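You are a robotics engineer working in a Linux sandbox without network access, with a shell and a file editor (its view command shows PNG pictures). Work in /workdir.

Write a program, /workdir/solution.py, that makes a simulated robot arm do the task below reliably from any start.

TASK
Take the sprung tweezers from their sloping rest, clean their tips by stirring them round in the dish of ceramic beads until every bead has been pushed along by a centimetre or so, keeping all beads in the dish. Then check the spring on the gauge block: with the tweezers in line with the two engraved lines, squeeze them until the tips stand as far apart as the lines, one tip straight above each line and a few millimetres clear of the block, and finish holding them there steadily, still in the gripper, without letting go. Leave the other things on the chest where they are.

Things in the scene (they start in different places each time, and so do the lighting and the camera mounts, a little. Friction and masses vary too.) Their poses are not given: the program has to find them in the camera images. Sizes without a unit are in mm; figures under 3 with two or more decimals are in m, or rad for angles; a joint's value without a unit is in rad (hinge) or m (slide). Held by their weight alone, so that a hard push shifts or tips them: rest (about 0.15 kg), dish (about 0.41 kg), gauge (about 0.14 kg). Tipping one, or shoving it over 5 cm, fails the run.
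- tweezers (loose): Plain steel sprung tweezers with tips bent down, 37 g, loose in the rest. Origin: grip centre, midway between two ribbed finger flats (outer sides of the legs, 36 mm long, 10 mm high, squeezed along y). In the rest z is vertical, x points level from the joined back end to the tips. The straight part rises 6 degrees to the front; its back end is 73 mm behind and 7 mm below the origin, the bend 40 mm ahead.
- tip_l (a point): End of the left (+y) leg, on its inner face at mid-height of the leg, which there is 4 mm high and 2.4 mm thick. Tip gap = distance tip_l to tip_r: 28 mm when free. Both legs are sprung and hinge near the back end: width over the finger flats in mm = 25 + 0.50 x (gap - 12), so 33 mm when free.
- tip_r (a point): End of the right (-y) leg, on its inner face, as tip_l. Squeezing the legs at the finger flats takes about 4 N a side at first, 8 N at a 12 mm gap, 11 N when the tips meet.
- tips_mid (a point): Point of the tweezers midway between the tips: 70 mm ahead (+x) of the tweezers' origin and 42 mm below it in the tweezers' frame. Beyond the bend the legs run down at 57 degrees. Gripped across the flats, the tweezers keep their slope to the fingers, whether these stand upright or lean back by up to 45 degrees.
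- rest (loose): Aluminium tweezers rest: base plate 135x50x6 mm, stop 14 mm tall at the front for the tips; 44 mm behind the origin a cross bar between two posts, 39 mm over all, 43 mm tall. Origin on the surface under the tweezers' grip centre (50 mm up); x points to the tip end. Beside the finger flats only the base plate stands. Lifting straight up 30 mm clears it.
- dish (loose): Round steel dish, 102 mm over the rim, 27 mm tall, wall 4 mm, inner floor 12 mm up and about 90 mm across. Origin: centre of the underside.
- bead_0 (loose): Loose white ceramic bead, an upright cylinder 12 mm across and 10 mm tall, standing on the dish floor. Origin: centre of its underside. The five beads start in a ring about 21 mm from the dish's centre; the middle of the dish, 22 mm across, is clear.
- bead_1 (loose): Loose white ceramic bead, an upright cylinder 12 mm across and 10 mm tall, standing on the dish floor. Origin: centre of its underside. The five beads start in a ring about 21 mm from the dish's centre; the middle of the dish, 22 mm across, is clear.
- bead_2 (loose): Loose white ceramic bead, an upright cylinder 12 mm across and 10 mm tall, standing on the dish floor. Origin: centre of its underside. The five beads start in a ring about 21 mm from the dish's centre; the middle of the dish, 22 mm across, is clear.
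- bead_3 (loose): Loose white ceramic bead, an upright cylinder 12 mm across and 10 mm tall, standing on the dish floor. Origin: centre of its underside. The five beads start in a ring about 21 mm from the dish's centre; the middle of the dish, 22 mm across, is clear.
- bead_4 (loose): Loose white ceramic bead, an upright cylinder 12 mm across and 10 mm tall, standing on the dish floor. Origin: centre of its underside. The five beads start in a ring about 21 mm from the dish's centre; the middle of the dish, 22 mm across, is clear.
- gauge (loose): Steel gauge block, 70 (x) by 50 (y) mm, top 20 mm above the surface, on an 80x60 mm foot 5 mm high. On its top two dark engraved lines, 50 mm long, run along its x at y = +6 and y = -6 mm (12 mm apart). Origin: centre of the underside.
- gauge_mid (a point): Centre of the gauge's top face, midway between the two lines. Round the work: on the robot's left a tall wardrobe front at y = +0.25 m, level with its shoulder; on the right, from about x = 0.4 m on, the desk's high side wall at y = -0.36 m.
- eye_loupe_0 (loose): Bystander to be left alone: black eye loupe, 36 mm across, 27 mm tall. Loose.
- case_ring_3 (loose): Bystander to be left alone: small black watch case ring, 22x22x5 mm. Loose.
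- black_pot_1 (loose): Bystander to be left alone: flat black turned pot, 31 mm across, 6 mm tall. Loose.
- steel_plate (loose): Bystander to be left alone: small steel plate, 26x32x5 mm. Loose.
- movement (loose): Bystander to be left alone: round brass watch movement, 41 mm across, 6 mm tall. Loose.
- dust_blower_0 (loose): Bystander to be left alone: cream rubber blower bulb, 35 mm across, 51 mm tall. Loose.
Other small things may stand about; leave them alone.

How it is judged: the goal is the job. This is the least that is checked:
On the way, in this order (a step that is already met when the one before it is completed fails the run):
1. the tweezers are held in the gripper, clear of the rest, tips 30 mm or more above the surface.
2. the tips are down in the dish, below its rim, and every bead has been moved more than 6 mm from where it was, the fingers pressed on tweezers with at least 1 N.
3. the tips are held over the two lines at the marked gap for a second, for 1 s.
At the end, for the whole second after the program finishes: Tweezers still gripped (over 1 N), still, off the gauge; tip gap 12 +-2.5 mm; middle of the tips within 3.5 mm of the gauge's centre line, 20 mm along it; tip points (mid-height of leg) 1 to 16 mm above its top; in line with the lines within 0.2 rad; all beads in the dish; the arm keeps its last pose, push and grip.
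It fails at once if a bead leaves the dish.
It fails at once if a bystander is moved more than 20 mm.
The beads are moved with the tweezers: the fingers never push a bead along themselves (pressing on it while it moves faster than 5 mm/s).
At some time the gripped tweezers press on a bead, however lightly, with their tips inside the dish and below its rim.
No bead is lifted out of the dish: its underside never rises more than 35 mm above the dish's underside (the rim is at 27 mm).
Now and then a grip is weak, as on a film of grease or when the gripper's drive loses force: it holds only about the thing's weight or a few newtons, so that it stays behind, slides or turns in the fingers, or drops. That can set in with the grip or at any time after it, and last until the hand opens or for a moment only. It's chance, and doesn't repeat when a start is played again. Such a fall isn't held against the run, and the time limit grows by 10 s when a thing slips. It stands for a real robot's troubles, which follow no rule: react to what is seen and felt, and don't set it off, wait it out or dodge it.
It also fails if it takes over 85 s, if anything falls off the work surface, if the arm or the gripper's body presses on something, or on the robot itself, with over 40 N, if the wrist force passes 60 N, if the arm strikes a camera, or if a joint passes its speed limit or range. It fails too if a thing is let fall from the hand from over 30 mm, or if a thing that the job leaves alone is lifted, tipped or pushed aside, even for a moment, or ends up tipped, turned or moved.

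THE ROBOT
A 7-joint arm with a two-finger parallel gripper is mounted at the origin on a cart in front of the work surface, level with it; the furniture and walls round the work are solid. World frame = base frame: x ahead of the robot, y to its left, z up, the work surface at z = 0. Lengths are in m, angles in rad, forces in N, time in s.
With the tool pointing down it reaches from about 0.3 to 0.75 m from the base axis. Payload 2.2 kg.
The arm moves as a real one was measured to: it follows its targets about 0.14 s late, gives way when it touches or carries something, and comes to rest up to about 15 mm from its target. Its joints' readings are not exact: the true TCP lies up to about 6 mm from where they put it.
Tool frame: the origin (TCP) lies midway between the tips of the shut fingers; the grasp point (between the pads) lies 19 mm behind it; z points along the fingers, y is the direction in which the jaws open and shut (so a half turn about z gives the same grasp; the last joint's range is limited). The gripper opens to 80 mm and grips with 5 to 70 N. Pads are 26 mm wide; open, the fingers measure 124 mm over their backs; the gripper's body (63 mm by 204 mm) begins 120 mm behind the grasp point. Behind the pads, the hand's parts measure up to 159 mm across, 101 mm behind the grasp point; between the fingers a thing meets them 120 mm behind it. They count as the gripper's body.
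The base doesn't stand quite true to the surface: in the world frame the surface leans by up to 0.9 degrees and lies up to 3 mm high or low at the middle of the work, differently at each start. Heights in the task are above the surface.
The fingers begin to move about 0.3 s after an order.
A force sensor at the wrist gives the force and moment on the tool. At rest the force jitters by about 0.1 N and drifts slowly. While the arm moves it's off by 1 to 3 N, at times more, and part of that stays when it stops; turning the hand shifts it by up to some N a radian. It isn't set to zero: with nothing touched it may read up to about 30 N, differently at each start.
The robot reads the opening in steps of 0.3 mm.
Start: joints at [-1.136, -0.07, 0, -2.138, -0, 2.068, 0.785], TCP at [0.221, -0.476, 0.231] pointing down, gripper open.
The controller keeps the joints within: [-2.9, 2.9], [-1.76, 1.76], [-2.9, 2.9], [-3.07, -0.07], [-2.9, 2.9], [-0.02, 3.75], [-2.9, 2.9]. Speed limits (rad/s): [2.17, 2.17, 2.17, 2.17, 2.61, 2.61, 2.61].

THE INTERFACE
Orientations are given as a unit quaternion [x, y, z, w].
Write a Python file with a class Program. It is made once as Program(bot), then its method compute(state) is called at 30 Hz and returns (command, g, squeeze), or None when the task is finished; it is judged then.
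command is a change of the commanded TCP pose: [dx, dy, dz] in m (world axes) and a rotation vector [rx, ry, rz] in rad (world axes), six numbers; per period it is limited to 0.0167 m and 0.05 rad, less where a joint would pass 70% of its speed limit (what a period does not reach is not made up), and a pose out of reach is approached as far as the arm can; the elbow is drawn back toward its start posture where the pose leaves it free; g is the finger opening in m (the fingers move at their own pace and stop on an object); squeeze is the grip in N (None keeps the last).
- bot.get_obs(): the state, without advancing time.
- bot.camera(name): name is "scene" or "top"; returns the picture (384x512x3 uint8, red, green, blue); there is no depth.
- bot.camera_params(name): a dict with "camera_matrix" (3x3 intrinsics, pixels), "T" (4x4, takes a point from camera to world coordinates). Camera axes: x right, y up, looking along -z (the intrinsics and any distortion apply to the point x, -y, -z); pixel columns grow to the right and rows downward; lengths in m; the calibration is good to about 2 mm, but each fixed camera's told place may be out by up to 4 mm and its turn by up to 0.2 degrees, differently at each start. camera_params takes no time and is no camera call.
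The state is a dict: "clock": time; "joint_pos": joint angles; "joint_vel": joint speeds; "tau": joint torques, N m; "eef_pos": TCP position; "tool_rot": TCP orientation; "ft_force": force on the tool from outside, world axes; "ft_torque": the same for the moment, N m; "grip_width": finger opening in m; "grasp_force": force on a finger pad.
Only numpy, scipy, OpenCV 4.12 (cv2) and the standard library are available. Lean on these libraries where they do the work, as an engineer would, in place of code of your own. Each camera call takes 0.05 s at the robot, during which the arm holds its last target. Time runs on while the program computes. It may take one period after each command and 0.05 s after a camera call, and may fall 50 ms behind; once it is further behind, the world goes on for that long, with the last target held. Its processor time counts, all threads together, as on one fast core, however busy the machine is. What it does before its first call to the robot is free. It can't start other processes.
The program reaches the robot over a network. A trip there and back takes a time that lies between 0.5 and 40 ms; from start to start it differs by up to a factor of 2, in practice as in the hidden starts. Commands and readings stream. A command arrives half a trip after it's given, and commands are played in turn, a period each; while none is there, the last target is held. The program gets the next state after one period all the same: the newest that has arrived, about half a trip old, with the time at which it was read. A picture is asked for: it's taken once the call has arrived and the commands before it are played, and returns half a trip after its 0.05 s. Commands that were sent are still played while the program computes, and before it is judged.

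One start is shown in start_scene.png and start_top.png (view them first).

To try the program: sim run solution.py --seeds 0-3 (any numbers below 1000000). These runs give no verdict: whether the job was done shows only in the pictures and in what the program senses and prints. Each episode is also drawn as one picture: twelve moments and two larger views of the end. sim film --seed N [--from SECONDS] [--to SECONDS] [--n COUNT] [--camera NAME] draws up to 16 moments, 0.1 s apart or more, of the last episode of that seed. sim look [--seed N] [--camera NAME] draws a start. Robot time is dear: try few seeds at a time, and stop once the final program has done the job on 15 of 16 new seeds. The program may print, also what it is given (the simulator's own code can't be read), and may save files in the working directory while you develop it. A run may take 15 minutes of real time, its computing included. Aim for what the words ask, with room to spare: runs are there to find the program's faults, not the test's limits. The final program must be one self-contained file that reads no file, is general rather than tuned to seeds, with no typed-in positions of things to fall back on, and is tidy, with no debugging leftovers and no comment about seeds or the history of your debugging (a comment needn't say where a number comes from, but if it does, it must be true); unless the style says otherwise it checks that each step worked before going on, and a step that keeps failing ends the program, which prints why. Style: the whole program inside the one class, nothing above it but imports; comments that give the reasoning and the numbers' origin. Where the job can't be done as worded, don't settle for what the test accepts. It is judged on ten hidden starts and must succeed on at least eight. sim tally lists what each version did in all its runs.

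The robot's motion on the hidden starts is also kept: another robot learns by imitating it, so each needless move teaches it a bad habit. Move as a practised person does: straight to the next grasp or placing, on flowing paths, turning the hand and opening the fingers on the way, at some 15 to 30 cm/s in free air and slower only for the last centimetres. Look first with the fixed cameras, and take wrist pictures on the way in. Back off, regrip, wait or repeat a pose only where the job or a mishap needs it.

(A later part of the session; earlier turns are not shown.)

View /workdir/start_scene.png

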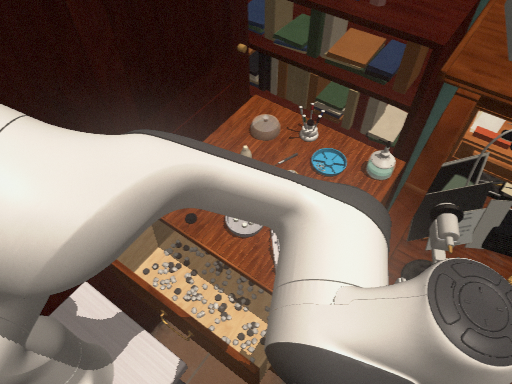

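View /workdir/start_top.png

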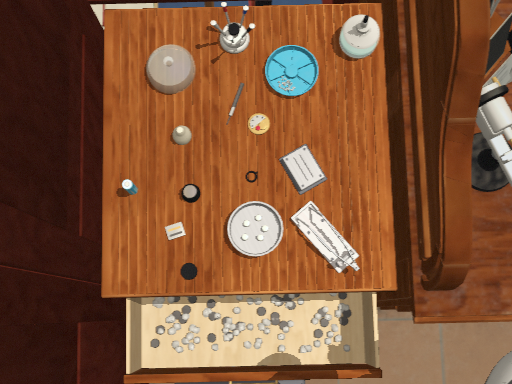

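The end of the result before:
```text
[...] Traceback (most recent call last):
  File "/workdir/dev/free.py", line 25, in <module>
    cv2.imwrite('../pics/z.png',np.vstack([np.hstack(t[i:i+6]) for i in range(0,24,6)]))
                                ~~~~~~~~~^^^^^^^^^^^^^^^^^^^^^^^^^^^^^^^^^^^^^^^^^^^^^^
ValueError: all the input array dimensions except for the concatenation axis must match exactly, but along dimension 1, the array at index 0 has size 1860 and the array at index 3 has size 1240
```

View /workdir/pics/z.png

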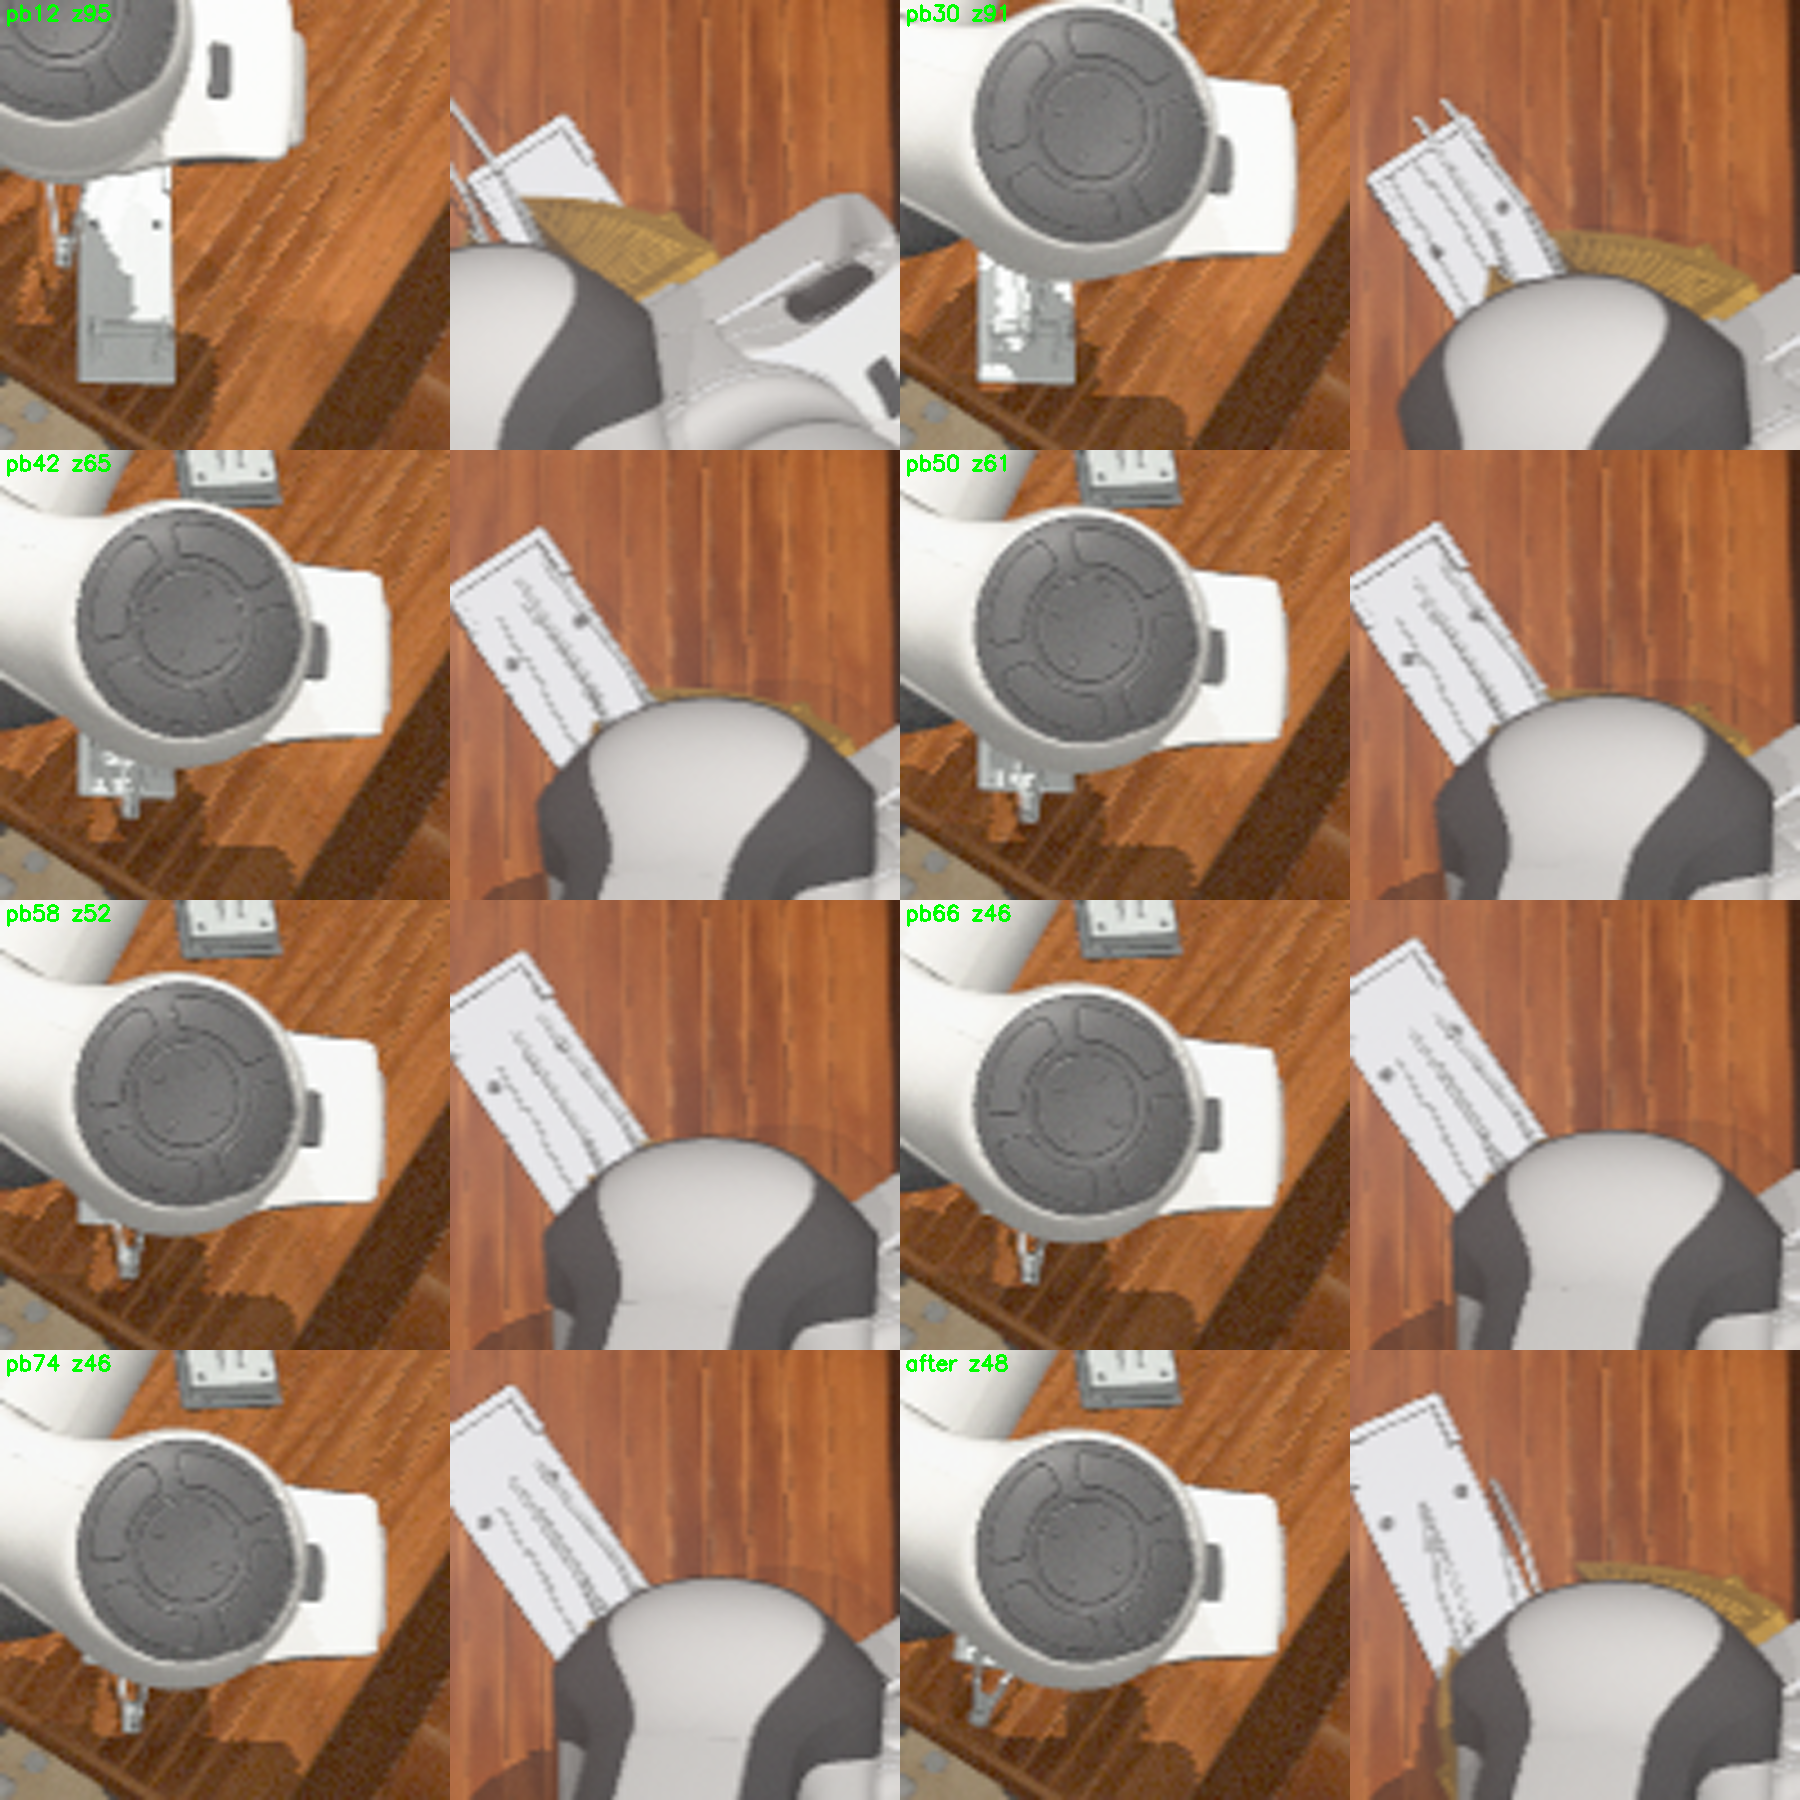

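```bash
cd /workdir; cat -n solution.py
```

```bash
cd /workdir; cat dev/free.py; cat dev/inj.py; cat dev/hook.txt; sim tally
```

```text
     1	import cv2
     2	import numpy as np
     3	from scipy.spatial.transform import Rotation
     4	
     5	
     6	class Program:
     7	    """Takes the tweezers, stirs the beads with them and holds them at 12 mm over the gauge.
     8	
     9	    Camera and arm can disagree by a centimetre, and the job needs two or three millimetres. So
    10	    all is planned for the tips, in the top camera's coordinates, and self.tip (where the tips are
    11	    in the tool frame) soaks up the disagreement: sideways and lengthways it is measured with that
    12	    same camera, in height by touch. The hand leans back so that the camera sees the tips past it.
    13	
    14	    The steps are generators. They set the wanted pose (self.pos, self.rot) and finger opening and
    15	    yield once a period; track() turns the wanted pose into a command. Units: m, rad, N, s.
    16	    """
    17	
    18	    class Slip(Exception):
    19	        """The tweezers are not where they should be in the fingers, or not firm there."""
    20	
    21	    class Stop(Exception):
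    22	        """The job cannot be finished."""
    23	
    24	    RATE = 30
    25	    UP = np.array([0., 0., 1.])
    26	
    27	    # From the task's description.
    28	    TIP = np.array([.070, 0., -.042])       # tips_mid in the tweezers' frame
    29	    SPINE = ([-.073, .040, .070], [-.007, .004, -.042])     # x and z of back end, bend and tips
    30	    GRIP_Z, FLOOR_Z, RIM_Z, GAUGE_Z = .050, .012, .027, .020
    31	    GAP = .012
    32	    TIP_HALF = .0011        # a tip's corner hangs 2 mm * cos(57 deg) below its point
    33	    FLANGE = .205           # flange to TCP, from the start pose and its joint angles
    34	
    35	    WALL_Y = -.345          # the desk's wall at -0.36, with 15 mm to spare
    36	    CRUISE_Z = .050         # tips in transit: above the rest's 43 mm, yet a fall would be short
    37	    OPEN = .062             # 14 mm of room on either side of the free tweezers
    38	    DEPTH = .018            # TCP beyond the flats, which puts them at about the grasp point
    39	    # The tweezers are worked at a 9 mm gap. That is too narrow to catch a bead, and their flats are
    40	    # still nearly parallel; shut, they form a wedge that a slippery grip would squeeze out.
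    41	    WORK_GAP = .009
    42	    SQUEEZE = 20.           # only a ceiling: the spring (11 N at most) sets the force
    43	
    44	    # The arm's links as modified Denavit-Hartenberg rows (a, d, sin alpha) of a Franka arm.
    45	    LINKS = ((0, .333, 0), (0, 0, -1), (0, .316, 1), (.0825, 0, 1), (-.0825, .384, -1), (0, 0, 1), (.088, 0, 1))
    46	    # How the arm follows its target, fitted to logged motion and torques: springs and dampers in
    47	    # the joints and at the flange, dry friction, a steady torque, and the pull on the elbow.
    48	    STIFFNESS = np.diag([40, 30, 50, 25, 35, 25, 10]), np.diag([400, 400, 400, 15, 15, 15])
    49	    DAMPING = np.diag([4, 6, 5, 5, 3, 2, 1]), np.diag([37, 37, 37, 2, 2, 2])
    50	    FRICTION = np.array([1.25, 1.51, .6, .91, .86, .38, .37])
    51	    BIAS = np.array([-.34, -1., -.14, .22, 0, 0, .05])
    52	    ELBOW_PULL = .6 * np.array([0, 1, 1, 1, 1, 1, 0])
    53	    MASSES = ((3, 0., 5.5), (5, 0., 3.8), (6, .107, 2.4))   # (link, offset, kg): elbow, wrist, flange
    54	
    55	    def __init__(self, bot):
    56	        self.bot = bot
    57	        self.camera = bot.camera_params("top")
    58	        self.state = bot.get_obs()
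    59	        self.home = np.array(self.state["joint_pos"])
    60	        self.pos, self.rot = self.sent = self.pose_of(self.state)
    61	        # 19 cm to the left of the start the hand has passed the desk's corner, and it still is
    62	        # out of the top camera's view of the work.
    63	        self.porch = self.pos + [.02, .19, 0]
    64	        self.past = [(self.sent, np.zeros(6))] * 3
    65	        self.trim, self.sliding = np.zeros(6), np.zeros(7)
    66	        self.opening = self.OPEN
    67	        self.held = None            # the pad force to be watched over, while there is one
    68	        self.aside = 0.             # how far along tool y the camera sees the hand from its reading
    69	        self.stirred = False
    70	        self.steps = self.job()
    71	
    72	    def compute(self, state):
    73	        self.state = state
    74	        try:
    75	            next(self.steps)
    76	        except StopIteration:
    77	            return None
    78	        except self.Stop as why:
    79	            print(f"Stopped: {why}.")
    80	            return None
    81	        return self.track(), self.opening, self.SQUEEZE
    82	
    83	    # ------------------------------------------------------------------ the job
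    84	
    85	    def job(self):
    86	        self.survey()
    87	        for attempt in range(4):
    88	            try:
    89	                if attempt:
    90	                    yield from self.recover(first=attempt == 1)
    91	                else:
    92	                    yield from self.reach_rest(self.porch)
    93	                yield from self.take()
    94	                if self.stirred:
    95	                    yield from self.show(self.mark, self.gauge[2])
    96	                else:
    97	                    yield from self.stir()
    98	                yield from self.check_spring()
    99	                return
   100	            except self.Slip as why:
   101	                print(f"Slip at {self.state['clock']:.1f} s: {why}.")
   102	                self.held = None
   103	        raise self.Stop("the tweezers keep slipping")
   104	
   105	    def rest_grasp(self):
   106	        """TCP and rotation for gripping the flats of the tweezers in the rest."""
   107	        rot = self.hand_rot(self.berth[2], self.lean)
   108	        return np.r_[self.berth[:2], self.GRIP_Z] + rot @ [0, -self.aside, self.DEPTH], rot
   109	
   110	    def reach_rest(self, via):
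   111	        tcp, rot = self.rest_grasp()
   112	        route = [via, tcp + [-.06, .02, .11], tcp + .03 * self.UP, tcp]
   113	        yield from self.move(route, rot, speed=.24, blend=.8, then_open=self.width_for(self.WORK_GAP))
   114	
   115	    def grip(self):
   116	        """Close the fingers to the working gap; the force with which the spring pushes back."""
   117	        self.opening = self.width_for(self.WORK_GAP)
   118	        for _ in range(round(1.5 * self.RATE)):
   119	            yield
   120	            if self.state["grip_width"] < self.opening + .0007:
   121	                break
   122	        return self.state["grasp_force"]
   123	
   124	    def take(self):
   125	        # Where the tweezers' origin will be in the hand, and the hand's lean when they are level.
   126	        self.origin, self.slope = np.array([0, self.aside, -self.DEPTH]), self.lean
   127	        force = yield from self.grip()
   128	        if not 6 < force < 13:      # about 9 N by the task's figures
   129	            raise self.Slip(f"the fingers feel {force:.1f} N from the spring")
   130	        pos, rot = self.pose_of(self.state)
   131	        self.tip = rot.T @ (np.r_[self.berth[:2], self.GRIP_Z] + self.turn(self.berth[2]) @ self.TIP - pos)
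   132	        self.tip[1] = self.aside        # the fingers centre the tweezers, wherever they lay
   133	        self.held = force
   134	
   135	    def show(self, target, yaw):
   136	        """Lift the tweezers and, on the way to the target, measure their tips against bare wood.
   137	
   138	        Against the steel things they can be all but invisible. The spot is the one with the least
   139	        detour that has only wood behind the bent ends, anything else counting as up to 40 cm.
   140	        """
   141	        start = (self.pos + self.rot @ self.tip)[:2]
   142	        # Turned more than 0.75 rad to the left of the arm's own bearing, the tips hide under the forearm.
   143	        yaw = min(yaw, .75 + np.arctan2(*(start + target)[::-1]))
   144	        rot = self.hand_rot(yaw, self.lean)
   145	        grid = np.arange(-.1, .1, .004)
   146	        spots = (start + target) / 2 + np.stack(np.meshgrid(grid, grid), -1).reshape(-1, 2)
   147	        patch = np.array([(x, y, -1.4 * x) for x in np.arange(-.028, .013, .004) for y in np.arange(-.012, .013, .004)])
   148	        points = np.c_[spots, np.full(len(spots), self.CRUISE_Z)][:, None] + patch @ self.turn(yaw).T
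   149	        cluttered = 1 - self.sample(self.wood, points).mean(1)
   150	        cost = np.linalg.norm(spots - start, axis=1) + 1.1 * np.linalg.norm(spots - target, axis=1) + .4 * cluttered
   151	        cost[self.wall_room(spots[:, 1], yaw, self.lean) < 0] = np.inf
   152	        tcp = np.r_[spots[cost.argmin()], self.CRUISE_Z] - rot @ self.tip
   153	        yield from self.move([np.r_[self.pos[:2], tcp[2]], tcp], rot, speed=.17)
   154	        yield from self.pause(.07)
   155	
   156	        view = self.look()
   157	        match, along, across, _ = self.find_tips(view, .018, .016, [self.WORK_GAP], wood_only=True)
   158	        # The grasp itself took up the camera's lengthways error, so the tips should be nearly in place.
   159	        if match < .5 or abs(along) > .013:
   160	            raise self.Slip("the tips are not seen where they belong")
   161	        self.tip = self.tip + self.hand_rot(0., self.lean).T @ [along, across, 0]
   162	        self.aside = self.tip[1]
   163	        self.origin = self.tip - self.hand_rot(0., self.lean).T @ self.TIP
   164	
   165	    def stir(self):
   166	        # Keep the gauge's heading, unless the circling hand would come near the wall.
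   167	        yaw = self.gauge[2]
   168	        while yaw > 0 and self.wall_room(self.dish[1], yaw, self.lean) < .05:
   169	            yaw -= .02
   170	        yield from self.show(self.dish[:2], yaw)
   171	        # At the height of the beads' tops the sloping legs reach 6 mm behind the tips: centre that.
   172	        floor = np.r_[self.landing, self.FLOOR_Z + self.TIP_HALF] + self.turn(yaw) @ [.002, 0, 0]
   173	        yield from self.carry(floor + .012 * self.UP, self.hand_rot(yaw, self.lean))     # just over the beads' tops
   174	        yield from self.touch(floor)
   175	
   176	        # Tips that pass inside a bead push it along and outward. Widening by a bead's radius a
   177	        # turn keeps every bead on the outside, and the last full turn leaves them about 36 mm from
   178	        # the centre: 15 mm out from their ring and still free of the wall (39). The pair of tips
   179	        # is 14 mm wide but shorter, so the path is an oval, 4 mm longer each way than wide.
   180	        # It ends at the near side, where the tweezers hide least of the dish.
   181	        turns = np.linspace(0, 3.5, 400)
   182	        length = np.interp(turns, [0, .35, 2.5], [0, .0145, .0275])
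   183	        width = np.interp(turns, [0, .35, 2.5], [0, .0105, .0235])
   184	        angle = 2 * np.pi * turns
   185	        spiral = np.c_[.001 + length * np.cos(angle), width * np.sin(angle), 0 * turns] @ self.turn(yaw).T
   186	        centre = np.r_[self.dish[:2], floor[2] + .003]     # clear of the floor, low on the beads
   187	        for _ in range(3):
   188	            yield from self.move(centre + spiral - self.rot @ self.tip, self.rot, speed=.08, blend=.4)
   189	            yield from self.pause(.07)
   190	            view = self.look()
   191	            self.refine_tip(view, [self.WORK_GAP])
   192	            if self.beads_moved(view):
   193	                self.stirred = True
   194	                return
   195	        raise self.Stop("a bead stays where it was")
   196	
   197	    def check_spring(self):
   198	        yaw = self.gauge[2]
   199	        rot = self.hand_rot(yaw, self.lean)
   200	        top = np.r_[self.mark, self.GAUGE_Z + self.TIP_HALF]
   201	        yield from self.carry(top + .010 * self.UP, rot)
   202	        yield from self.touch(top)
   203	
   204	        # Rise 5 mm and let the spring open the tips past the lines, then squeeze them onto the lines.
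   205	        goal = top + .005 * self.UP
   206	        self.held, self.opening = None, self.width_for(.018)
   207	        yield from self.move([goal - rot @ self.tip], rot, speed=.03, blend=.35)
   208	        yield from self.pause(.15)
   209	        self.refine_tip(self.look(), [.017, .018, .019])
   210	        self.opening = self.width_for(self.GAP)
   211	        for _ in range(5):
   212	            yield from self.move([goal - rot @ self.tip], rot, speed=.03, blend=.35)
   213	            yield from self.settle()
   214	            for seconds in (.3, 1.2):       # a short look first, then the hold itself
   215	                view = self.watch(seconds)
   216	                gap = self.refine_tip(view, self.GAP + np.arange(-4, 5) * .001)
   217	                _, across, height = self.turn(yaw).T @ (view["pos"] + view["rot"] @ self.tip - goal)
   218	                if gap is not None and abs(gap - self.GAP) > .0022:
   219	                    self.opening -= .4 * (gap - self.GAP)       # the flats move half as far as the tips
   220	                    break
   221	                if abs(across) > .0015 or abs(height) > .002:
   222	                    break
   223	            else:
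   224	                print(f"Done: tips {1e3 * across:+.1f} mm off the centre line, {5 + 1e3 * height:.1f} mm clear of the block.")
   225	                return
   226	        raise self.Stop("the tips do not settle over the lines")
   227	
   228	    def width_for(self, gap):
   229	        """The task's formula, less the 1.3 mm that the soft pads take up (measured in pictures)."""
   230	        return .025 + .5 * (gap - .012) - .0013
   231	
   232	    # ------------------------------------------------------------------ mishaps
   233	
   234	    def recover(self, first):
   235	        """Get the tweezers back into the rest, and the open fingers round their flats.
   236	
   237	        After a first slip and a clean laying down they are gripped again at once. Whenever there
   238	        is more doubt than that, the arm steps out of the picture and looks for them.
   239	        """
   240	        yield from self.brake()
   241	        sure = not self.empty_handed() and (yield from self.put_back()) and first
   242	        for _ in range(3):
   243	            if sure:
   244	                tcp, rot = self.rest_grasp()
   245	                yield from self.move([tcp], rot, speed=.1, blend=.4)
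   246	                return
   247	            near, via = self.pos[:2], self.porch + [.04, .07, 0]
   248	            self.opening = self.OPEN
   249	            yield from self.move([self.pos + .07 * self.UP, via, self.porch], self.hand_rot(0., 0.), speed=.25)
   250	            image = self.look()["image"]
   251	            self.resurvey(image)
   252	            centre, yaw, pitch = self.find_fallen(image, near)
   253	            if abs(centre[2] - self.GRIP_Z) < .004 and abs(pitch) < .06 and abs(yaw - self.rest[2]) < .2:
< truncated lines 254-561 >
... rows += [(ahead + s * length / 2, y, z, s, 0, 0) for y in across for s in (-1, 1)]
   562	        return np.hsplit(np.array(rows), 2)
   563	
   564	    def fit_outline(self, blue, name, pose):
   565	        """Pull a pose (x, y, yaw) onto the nearest bright-to-dark edges; the share of points that fit."""
   566	        points, normals = self.outline(name)
   567	        pose = np.array(pose)
   568	        for reach in (.007, .004, .003):
   569	            axes, steps = self.turn(pose[2]), np.arange(-reach, reach + 1e-6, .00025)
   570	            edge, out = points @ axes.T + [pose[0], pose[1], 0], normals @ axes.T
   571	            profile = self.sample(blue, edge[:, None] + steps[:, None] * out[:, None])
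   572	            fall = np.maximum(-np.diff(profile), 0) ** 2
   573	            offset = fall @ (steps[1:] + steps[:-1]) / 2 / (fall.sum(1) + 1e-6)
   574	            design = np.c_[out[:, :2], np.cross(points, normals)[:, 2]]
   575	            weight = seen = 1. * (profile[:, 0] - profile[:, -1] > 25)
   576	            for _ in range(5):      # least squares, reweighted against shadows and the tweezers
   577	                change = np.linalg.lstsq(design * weight[:, None], offset * weight, rcond=1e-6)[0]
   578	                residual = offset - design @ change
   579	                weight = seen / np.hypot(1, residual / .0007)
   580	            pose += change
   581	        return np.mean(seen * (np.abs(residual) < .0012)), pose
   582	
   583	    @staticmethod
   584	    def is_grey(image):
   585	        """The wood's weakest colour stays near half its strongest or below, even under glare."""
   586	        return (image.min(2) > .68 * image.max(2)) & (image.max(2) > 45)
   587	
   588	    def survey(self):
   589	        """Find rest, gauge, dish and beads in a picture from the start, where the arm hides none."""
   590	        image = self.look()["image"]
   591	        blue = np.ascontiguousarray(image[..., 2])
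   592	
   593	        # Within the arm's reach, every grey patch over 30 mm wide is tried as each of the three.
   594	        cell = .002
   595	        ground = self.plane((.58, -.06), .28, cell, .01)
   596	        grey = cv2.morphologyEx(np.uint8(self.is_grey(self.sample(image, ground))), cv2.MORPH_CLOSE, np.ones((2, 2)))
   597	        cores = cv2.erode(grey, cv2.getStructuringElement(cv2.MORPH_ELLIPSE, (15, 15)))
   598	        patches = []
   599	        for contour in cv2.findContours(cores, cv2.RETR_EXTERNAL, cv2.CHAIN_APPROX_NONE)[0]:
   600	            if cv2.contourArea(contour) > 50:
   601	                box = cv2.boxPoints(cv2.minAreaRect(contour))[:, ::-1] * cell + ground[0, 0, :2]
   602	                side = max(box[1] - box[0], box[2] - box[1], key=np.linalg.norm)
   603	                patches.append((box.mean(0), np.arctan(side[1] / (side[0] + 1e-9))))    # x away from the robot
   604	        for name in ("rest", "gauge", "dish"):
   605	            middle = self.outline(name)[0].mean(0)
   606	            fits = [self.fit_outline(blue, name, [*centre - (self.turn(yaw) @ middle)[:2], yaw]) for centre, yaw in patches]
   607	            share, pose = max(fits, key=lambda fit: fit[0], default=(0, None))
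   608	            if share < .7:
   609	                raise self.Stop(f"the {name} is not to be seen")
   610	            setattr(self, name, pose)
   611	        self.berth = self.rest      # the tweezers are hard to see on the rest, but lie square in it
   612	
   613	        self.learn_background(image)
   614	
   615	        score, spots = self.bead_scores(image)
   616	        score[np.abs(np.linalg.norm(spots - self.dish[:2], axis=2) - .021) > .007] = 0
   617	        self.beads = []
   618	        for _ in range(5):
   619	            best = np.unravel_index(score.argmax(), score.shape)
   620	            self.beads.append((spots[best], score[best]))
   621	            score[np.linalg.norm(spots - spots[best], axis=2) < .012] = 0
   622	        self.landing = self.dish[:2]
   623	
   624	        # Lean back as far as the wall allows at rest and gauge, up to 30 degrees.
   625	        rest_tips = self.rest[1] + self.TIP[0] * np.sin(self.rest[2])
   626	        self.lean = np.radians(30)
   627	        while self.lean > 0 and min(self.wall_room(rest_tips, self.rest[2], self.lean),
   628	                                    self.wall_room(self.mark[1], self.gauge[2], self.lean)) < 0:
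   629	            self.lean -= .01
   630	
   631	    def learn_background(self, image):
   632	        """The scene with the tweezers painted out, and where it shows wood: what they are later seen against."""
   633	        def pixels(points, z):
   634	            return np.int32(np.round(self.project(points @ self.turn(self.rest[2]).T + [*self.rest[:2], z]))).T
   635	
   636	        legs, plate = np.zeros((2, *image.shape[:2]), np.uint8)
   637	        for pixel in pixels(self.free_legs(), self.GRIP_Z):
   638	            cv2.circle(legs, pixel.tolist(), 3, 1, -1)
   639	        cv2.fillConvexPoly(plate, cv2.convexHull(pixels(self.outline("rest")[0], 0.)), 1)
   640	        empty = np.float32(cv2.inpaint(np.uint8(image), legs, 2, cv2.INPAINT_TELEA))
   641	        empty[legs & plate > 0] = np.median(image[plate > 0], axis=0)
   642	        self.empty = empty[..., 2].copy()       # blue, in which steel and wood differ most
   643	        self.wood = cv2.erode(np.float32(~self.is_grey(empty) & (self.empty < 140)), np.ones((3, 3)))
   644	
   645	    @property
   646	    def mark(self):
   647	        """Where the tips go: 6 mm short of the lines' middle, which leaves more of the legs over wood."""
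   648	        return self.gauge[:2] - .006 * self.turn(self.gauge[2])[:2, 0]
   649	
   650	    def resurvey(self, image):
   651	        """Falling tweezers may have shifted the things, or knocked a bead into the dish's middle."""
   652	        for name in ("rest", "gauge", "dish"):
   653	            share, pose = self.fit_outline(np.ascontiguousarray(image[..., 2]), name, getattr(self, name))
   654	            if share > .6:
   655	                setattr(self, name, pose)
   656	        score, spots = self.bead_scores(image)
   657	        crowd = cv2.dilate(np.float32(score > .5), cv2.getStructuringElement(cv2.MORPH_ELLIPSE, (41, 41)))
   658	        cost = np.linalg.norm(spots - self.dish[:2], axis=2) + .015 * crowd
   659	        self.landing = spots[np.unravel_index(cost.argmin(), cost.shape)]
   660	
   661	    def bead_scores(self, image):
   662	        """For spots in the dish, how much of a bead's outline is seen round them (0 to 1).
   663	
   664	        In flat light a white bead shows only as a faint, broken ring, so what counts is the number
   665	        of directions in which the picture darkens straight outward 5 mm from the spot.
   666	        """
   667	        points = self.plane(self.dish, .045, .0005, self.FLOOR_Z + .009)
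   668	        shade = cv2.GaussianBlur(np.log(self.sample(image.mean(2), points) + 1), (0, 0), 1)
   669	        gx, gy = np.gradient(shade, .5)
   670	        score = 0
   671	        for angle in np.arange(24) * np.pi / 12:
   672	            c, s = np.cos(angle), np.sin(angle)
   673	            edge = np.clip((-(gx * c + gy * s) - np.abs(gy * c - gx * s)) / .008, 0, 1)     # full at 0.8 % a mm
   674	            score = score + np.roll(edge, (-round(10 * c), -round(10 * s)), (0, 1)) / 24
   675	        return cv2.GaussianBlur(score, (0, 0), 1.5), points[..., :2]
   676	
   677	    def beads_moved(self, view):
   678	        """True if no bead is seen within 8 mm of where one started."""
   679	        score, spots = self.bead_scores(view["image"])
   680	        score[score < cv2.dilate(score, np.ones((13, 13)))] = 0
   681	        legs = (view["pos"] + view["rot"] @ self.tip - .006 * view["rot"][:, 0])[:2]
   682	        score[np.linalg.norm(spots - legs, axis=2) < .011] = 0
   683	        return all(score[np.linalg.norm(spots - spot, axis=2) < .008].max() < max(.43, .75 * clarity)
   684	                   for spot, clarity in self.beads)
   685	
   686	    def background(self, blue):
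   687	        """The empty scene, dimmed where the arm's broad shadow now falls."""
   688	        light = cv2.medianBlur(np.uint8(np.clip(100 * (blue + 5) / (self.empty + 5), 0, 110)), 9)
   689	        return self.empty * light / 100
   690	
   691	    def find_tips(self, view, along, across, gaps, wood_only=False):
   692	        """Search for the held tweezers' two legs within so far of where self.tip puts them.
   693	
   694	        The legs are drawn over the background at every shift, their straight and their bent parts
   695	        each in the grey that fits best. Returned are the best match (the squared error that it
   696	        removes, in millions; over wood 2 to 20), its shift along and to the left, and its gap.
   697	        """
   698	        cell = .0005
   699	        nx, ny = round(along / cell), round(across / cell)
   700	        x, y = np.meshgrid(np.arange(36 - 2 * nx, 153 + nx) * cell, np.arange(-32 - ny, 33 + ny) * cell)
   701	        axes = view["rot"] @ self.hand_rot(0., self.lean).T
   702	        points = (np.dstack([x, y, np.interp(x, *self.SPINE)]) - self.TIP) @ axes.T + view["pos"] + view["rot"] @ self.tip
   703	        blue = view["image"][..., 2]
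   704	        back = self.sample(self.background(blue), points)
   705	        change = self.sample(blue, points) - back
   706	
   707	        # Only what lies ahead of the fingers counts, and clear of the forearm's end, which in
   708	        # pictures is about a ball of 51 mm radius, 82 mm out along the sixth joint's axis.
   709	        knuckle = self.link_frames(view["joints"])[5, :3] @ [0, 0, -.082, 1]
   710	        sight = self.camera["T"][:3, 3] - points
   711	        clear = np.linalg.norm(np.cross(knuckle - points, sight), axis=2) > .054 * np.linalg.norm(sight, axis=2)
   712	        counts = np.float32(clear & (x >= .018))
   713	        if wood_only:
   714	            counts *= self.sample(self.wood, points) > .5
   715	
   716	        def total(values, kernel):
   717	            return cv2.matchTemplate(values * counts, kernel, cv2.TM_CCORR)
   718	
   719	        x, y, fits = x[ny:-ny, nx:-nx], y[ny:-ny, nx:-nx], []
   720	        for gap in gaps:
   721	            cover = np.clip((.00125 - np.abs(np.abs(y) - self.leg_middle(x, gap))) / cell + .5, 0, 1) * (x < .0705)
   722	            cover, match = cv2.GaussianBlur(np.float32(cover), (0, 0), 1.8), 0      # half a pixel of blur
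   723	            for part in (cover * (x < .04), cover * (x >= .04)):
   724	                area, under, seen = total(counts, part ** 2) + 1e-3, total(back, part ** 2), total(change, part)
   725	                grey = np.clip((seen + under) / area, 75, 255)      # any darker is a shadow on wood
   726	                match = match + (2 * (grey * seen - total(change * back, part))
   727	                                 - grey ** 2 * area + 2 * grey * under - total(back ** 2, part ** 2))
   728	            row, column = np.unravel_index(match.argmax(), match.shape)
   729	            fits.append((match.max() / 1e6, (column - nx) * cell, (row - ny) * cell, gap))
   730	        return max(fits)
   731	
   732	    def refine_tip(self, view, gaps):
   733	        """Correct the tips sideways, trusting a picture by its match; the gap, if it is seen well.
   734	
   735	        Over steel the legs' ends are too faint to tell anything lengthways.
   736	        """
   737	        match, _, across, gap = self.find_tips(view, .003, .0045, gaps)
   738	        if match > .8:
   739	            self.tip = self.tip - [0, across * match / (match + 1.5), 0]
   740	        return gap if match > 3 else None
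   741	
   742	    def free_legs(self):
   743	        """Points along both legs of the open tweezers, in their own frame."""
   744	        x = np.arange(-.072, .0701, .001)
   745	        return np.vstack([np.c_[x, side * self.leg_middle(x, .028), np.interp(x, *self.SPINE)] for side in (-1, 1)])
   746	
   747	    def find_fallen(self, image, near):
   748	        """Origin, heading and pitch of tweezers that stand on their tips and back end."""
   749	        blue = image[..., 2]
   750	        change = blue - self.background(blue)
   751	        # On wood the legs are bright. On steel a weaker hint is a thin line, dark or light, that is new.
   752	        dark, light = (cv2.morphologyEx(blue, kind, np.ones((5, 5))) for kind in (cv2.MORPH_BLACKHAT, cv2.MORPH_TOPHAT))
   753	        lines = np.maximum(np.minimum(dark, -change), np.minimum(light, change))
   754	        hint = np.where(self.wood, np.clip(change / 50, 0, 1), .6 * np.clip(lines / 20, 0, 1))
   755	        hint = hint - cv2.GaussianBlur(hint, (0, 0), 3)
   756	
   757	        # First all headings, pitched as on bare wood; then finer, as the things beneath carry them.
   758	        legs, cell, size = self.free_legs(), .0015, 58
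   759	        centre, pitch, yaws, reach = np.r_[near, .025], .24, np.arange(-2.4, 3.8, .05), .13
   760	        for _ in range(3):
   761	            ground = self.plane(centre, reach + size * cell, cell, centre[2])
   762	            plan, sight, fits = self.sample(hint, ground), self.camera["T"][:3, 3] - centre, []
   763	            for yaw in yaws:
   764	                points = legs @ self.turn(yaw, pitch).T
   765	                seen_at = (points - points[:, 2:] * sight / sight[2])[:, :2] / cell
   766	                drawing = np.histogram2d(*seen_at.T, bins=np.arange(-size - .5, size + 1))[0]
   767	                _, best, _, (column, row) = cv2.minMaxLoc(cv2.matchTemplate(plan, np.float32(drawing), cv2.TM_CCORR))
   768	                fits.append((best, yaw, row + size, column + size))
   769	            _, yaw, row, column = max(fits)
   770	            # They come to rest with their middle lowest. A leg's underside is about 4 mm below
   771	            # its middle, at the tip 1 mm.
   772	            belly = legs - np.interp(legs[:, :1], [.04, .07], [.004, self.TIP_HALF]) * self.UP
   773	            stances = []
   774	            for tilt in np.arange(-.2, .6, .02):
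   775	                points = belly @ self.turn(yaw, tilt).T
   776	                stances.append(((self.heights(points + ground[row, column]) - points[:, 2]).max(), tilt))
   777	            height, pitch = min(stances)
   778	            centre, yaws, reach = np.r_[ground[row, column, :2], height], yaw + np.arange(-.08, .081, .02), .012
   779	        # Tweezers on their side show one leg only, and their flats cannot be gripped.
   780	        seen = self.sample(hint, (legs @ self.turn(yaw, pitch).T + centre).reshape(2, -1, 3)).mean(1)
   781	        if seen.min() < .05:
   782	            raise self.Stop("the fallen tweezers are not seen standing on their tips anywhere")
   783	        return centre, yaw, pitch
```

```text
from off import *
import cv2,time
def spot(self,image):
    red,green,blue=image.transpose(2,0,1)
    bare=np.float32((red>55)&(green<.72*red)&(blue<.62*red))
    cell=.004;mid=np.mean([self.rest[:2],self.dish[:2],self.gauge[:2]],0)
    ground=self.plane(mid,.26,cell,0.)
    free=np.uint8(self.sample(cv2.blur(bare,(3,3)),ground)>.6)
    free[ground[...,0]<self.rest[0]-.055]=0
    room=cv2.distanceTransform(free,cv2.DIST_L2,5)*cell
    shape=np.array([(x,0,.004) for x in np.arange(-.08,-.02,.01)]+[(x,y,0) for x in np.arange(-.02,.081,.01) for y in(-.016,.016)]+[(x,y,0) for x in(-.012,0,.012) for y in(-.03,.03)])
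    c=ground[25:-25,25:-25].reshape(-1,3);best=[]
    for yaw in np.arange(-.5,1.01,.1):
        idx=np.int32(np.round(((c[:,None]+shape@self.turn(yaw).T)[...,:2]-ground[0,0,:2])/cell))
        r=room[idx[...,0],idx[...,1]].min(1)
        ok=(self.wall_room(c[:,1]+.07*np.sin(yaw),yaw,self.lean+.22)>0)&(c[:,0]<.68)
        s=np.minimum(r,.016)-.03*np.linalg.norm(c[:,:2]-mid,axis=1)-~ok;i=s.argmax();best.append((s[i],r[i],c[i],yaw))
    return max(best,key=lambda b:b[0])[1:]
t=[]
for f in sorted(glob.glob('/workdir/log_old/r*.pkl'))[:24]:
    log,pics,o=pickle.load(open(f,'rb'));P=make(pics[0]);t0=time.time();r,c,yaw=spot(P,np.float32(pics[0]['top']));print(round(r*1e3),c.round(2),round(yaw,1),round(time.time()-t0,2),end=' | ')
    im=pics[0]['top'][:,:,::-1].copy()
    for u in np.int32(P.project(P.free_legs()@P.turn(yaw,.22).T+c+[0,0,.025])).T: im[u[1],u[0]]=(0,255,0)
    t.append(im[30:330,110:420])
cv2.imwrite('../pics/z.png',np.vstack([np.hstack(t[i:i+6]) for i in range(0,24,6)]))
import sys
# usage: inj.py phase delay opening duration
ph,dl,op,du=sys.argv[1],*map(float,sys.argv[2:5])
s=open('/workdir/solution.py').read()+open('/workdir/dev/hook.txt').read()+f'''
_B2 = Program
class Program(_B2):
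    t0 = None; over = False
    def {ph}(s, *a):
        if s.t0 is None: s.t0 = s.state["clock"] + {dl}
        yield from super().{ph}(*a)
    def compute(s, st):
        r = super().compute(st)
        if r is None or s.t0 is None or s.over or st["clock"] < s.t0 - .3: return r
        if st["clock"] > s.t0 - .3 + {du} or (r[1] > .04 and {du} > 5): s.over = True; return r
        return r[0], max(r[1], {op}), r[2]
'''
open('/workdir/dev/t.py','w').write(s)


import pickle as _pk, os as _os, time as _tm
_Base = Program
class Program(_Base):
    def __init__(s, bot):
        s.log = []; s.pics = []; super().__init__(bot)
    def look(s, name=None):
        import sys
        name = name or sys._getframe(1).f_code.co_name
        v = super().look()
        if name != "watch": s.keep(name, v)
        return v
    def keep(s, name, v):
        s.pics.append(dict(name=name, top=np.uint8(v["image"]), top_p=s.camera, view=dict(v, image=None, width=s.state["grip_width"]), st=s.state, tip=getattr(s, "tip", np.zeros(3)), lean=getattr(s, "lean", None)))
    def watch(s, t):
        v = super().watch(t); s.keep("watch", v); return v
    def find_tips(s, *a, **k):
        r = super().find_tips(*a, **k); print("  %s match %.1f along %.1f across %.1f gap %.0f" % (s.pics[-1]["name"], r[0], *(1e3 * x for x in r[1:]))); return r
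    def touch(s, p):
        t = s.tip; yield from super().touch(p); print("  touch %.1f" % (1e3 * (t - s.tip) @ s.rot[2]))
    def find_fallen(s, *a):
        r = super().find_fallen(*a); print("  fallen", r[0].round(3), round(r[1], 2), round(r[2], 2)); s.pics[-1]["fallen"] = r; s.both("porch"); return r
    def track(s):
        s.error = s.difference(s.past[0][0], s.pose_of(s.state)); return super().track()
    def both(s, name):
        s.look(name); s.pics[-1].update(scene=s.bot.camera("scene"), scene_p=s.bot.camera_params("scene"))
    def compute(s, st):
        r = super().compute(st)
        if r is None:
            s.both("end")
            o = dict(rest=s.rest, gauge=s.gauge, dish=s.dish, lean=s.lean, beads=s.beads)
            fn = "/workdir/log/r%d.pkl" % (int(abs(s.camera["T"][0, 3]) * 1e8) % 100000)
            while _os.path.exists(fn): fn = fn[:-4] + "x.pkl"
            _pk.dump((s.log, s.pics, o), open(fn, "wb")); print(fn, "lean", round(np.degrees(s.lean)), "rest", s.rest.round(3), "gauge", s.gauge.round(3))
        else:
            s.log.append(dict(st, ref=s.pos, cmd=s.sent[0], Rref=Rotation.from_matrix(s.rot).as_quat(), Rcmd=Rotation.from_matrix(s.sent[1]).as_quat(), g=s.opening, err=s.error))
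        return r
versions 1-9: 29 runs
version 10, dev/t.py: 1 runs, on seeds 34; peak wrist force 1 N, highest fall 0 mm, largest shift of a thing to be left alone 0 mm
version 11, dev/t.py: 6 runs, on seeds 40-45; peak wrist force 2 N, highest fall 0 mm, largest shift of a thing to be left alone 0 mm
version 12, dev/t.py: 1 runs, on seeds 50; peak wrist force 2 N, highest fall 6 mm, largest shift of a thing to be left alone 0 mm
version 13, dev/t.py: 2 runs, on seeds 51-52; peak wrist force 6 N, highest fall 10 mm, largest shift of a thing to be left alone 0 mm
version 14, dev/t.py: 1 runs, on seeds 53; peak wrist force 7 N, highest fall 13 mm, largest shift of a thing to be left alone 0 mm
version 15, dev/t.py: 1 runs, on seeds 54; peak wrist force 15 N, highest fall 120 mm, largest shift of a thing to be left alone 0 mm
version 16, dev/t.py: 1 runs, on seeds 52; peak wrist force 4 N, highest fall 5 mm, largest shift of a thing to be left alone 0 mm
version 17, dev/t.py: 1 runs, on seeds 53; peak wrist force 2 N, highest fall 10 mm, largest shift of a thing to be left alone 0 mm
version 18, dev/t.py: 1 runs, on seeds 54; peak wrist force 4 N, highest fall 4 mm, largest shift of a thing to be left alone 0 mm
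version 19, dev/t.py: 1 runs, on seeds 55; peak wrist force 1 N, highest fall 0 mm, largest shift of a thing to be left alone 0 mm
version 20, dev/t.py: 1 runs, on seeds 56; peak wrist force 5 N, highest fall 1 mm, largest shift of a thing to be left alone 0 mm
version 21, dev/t.py: 1 runs, on seeds 54; peak wrist force 7 N, highest fall 0 mm, largest shift of a thing to be left alone 0 mm
The program as it stands hasn't run.
```

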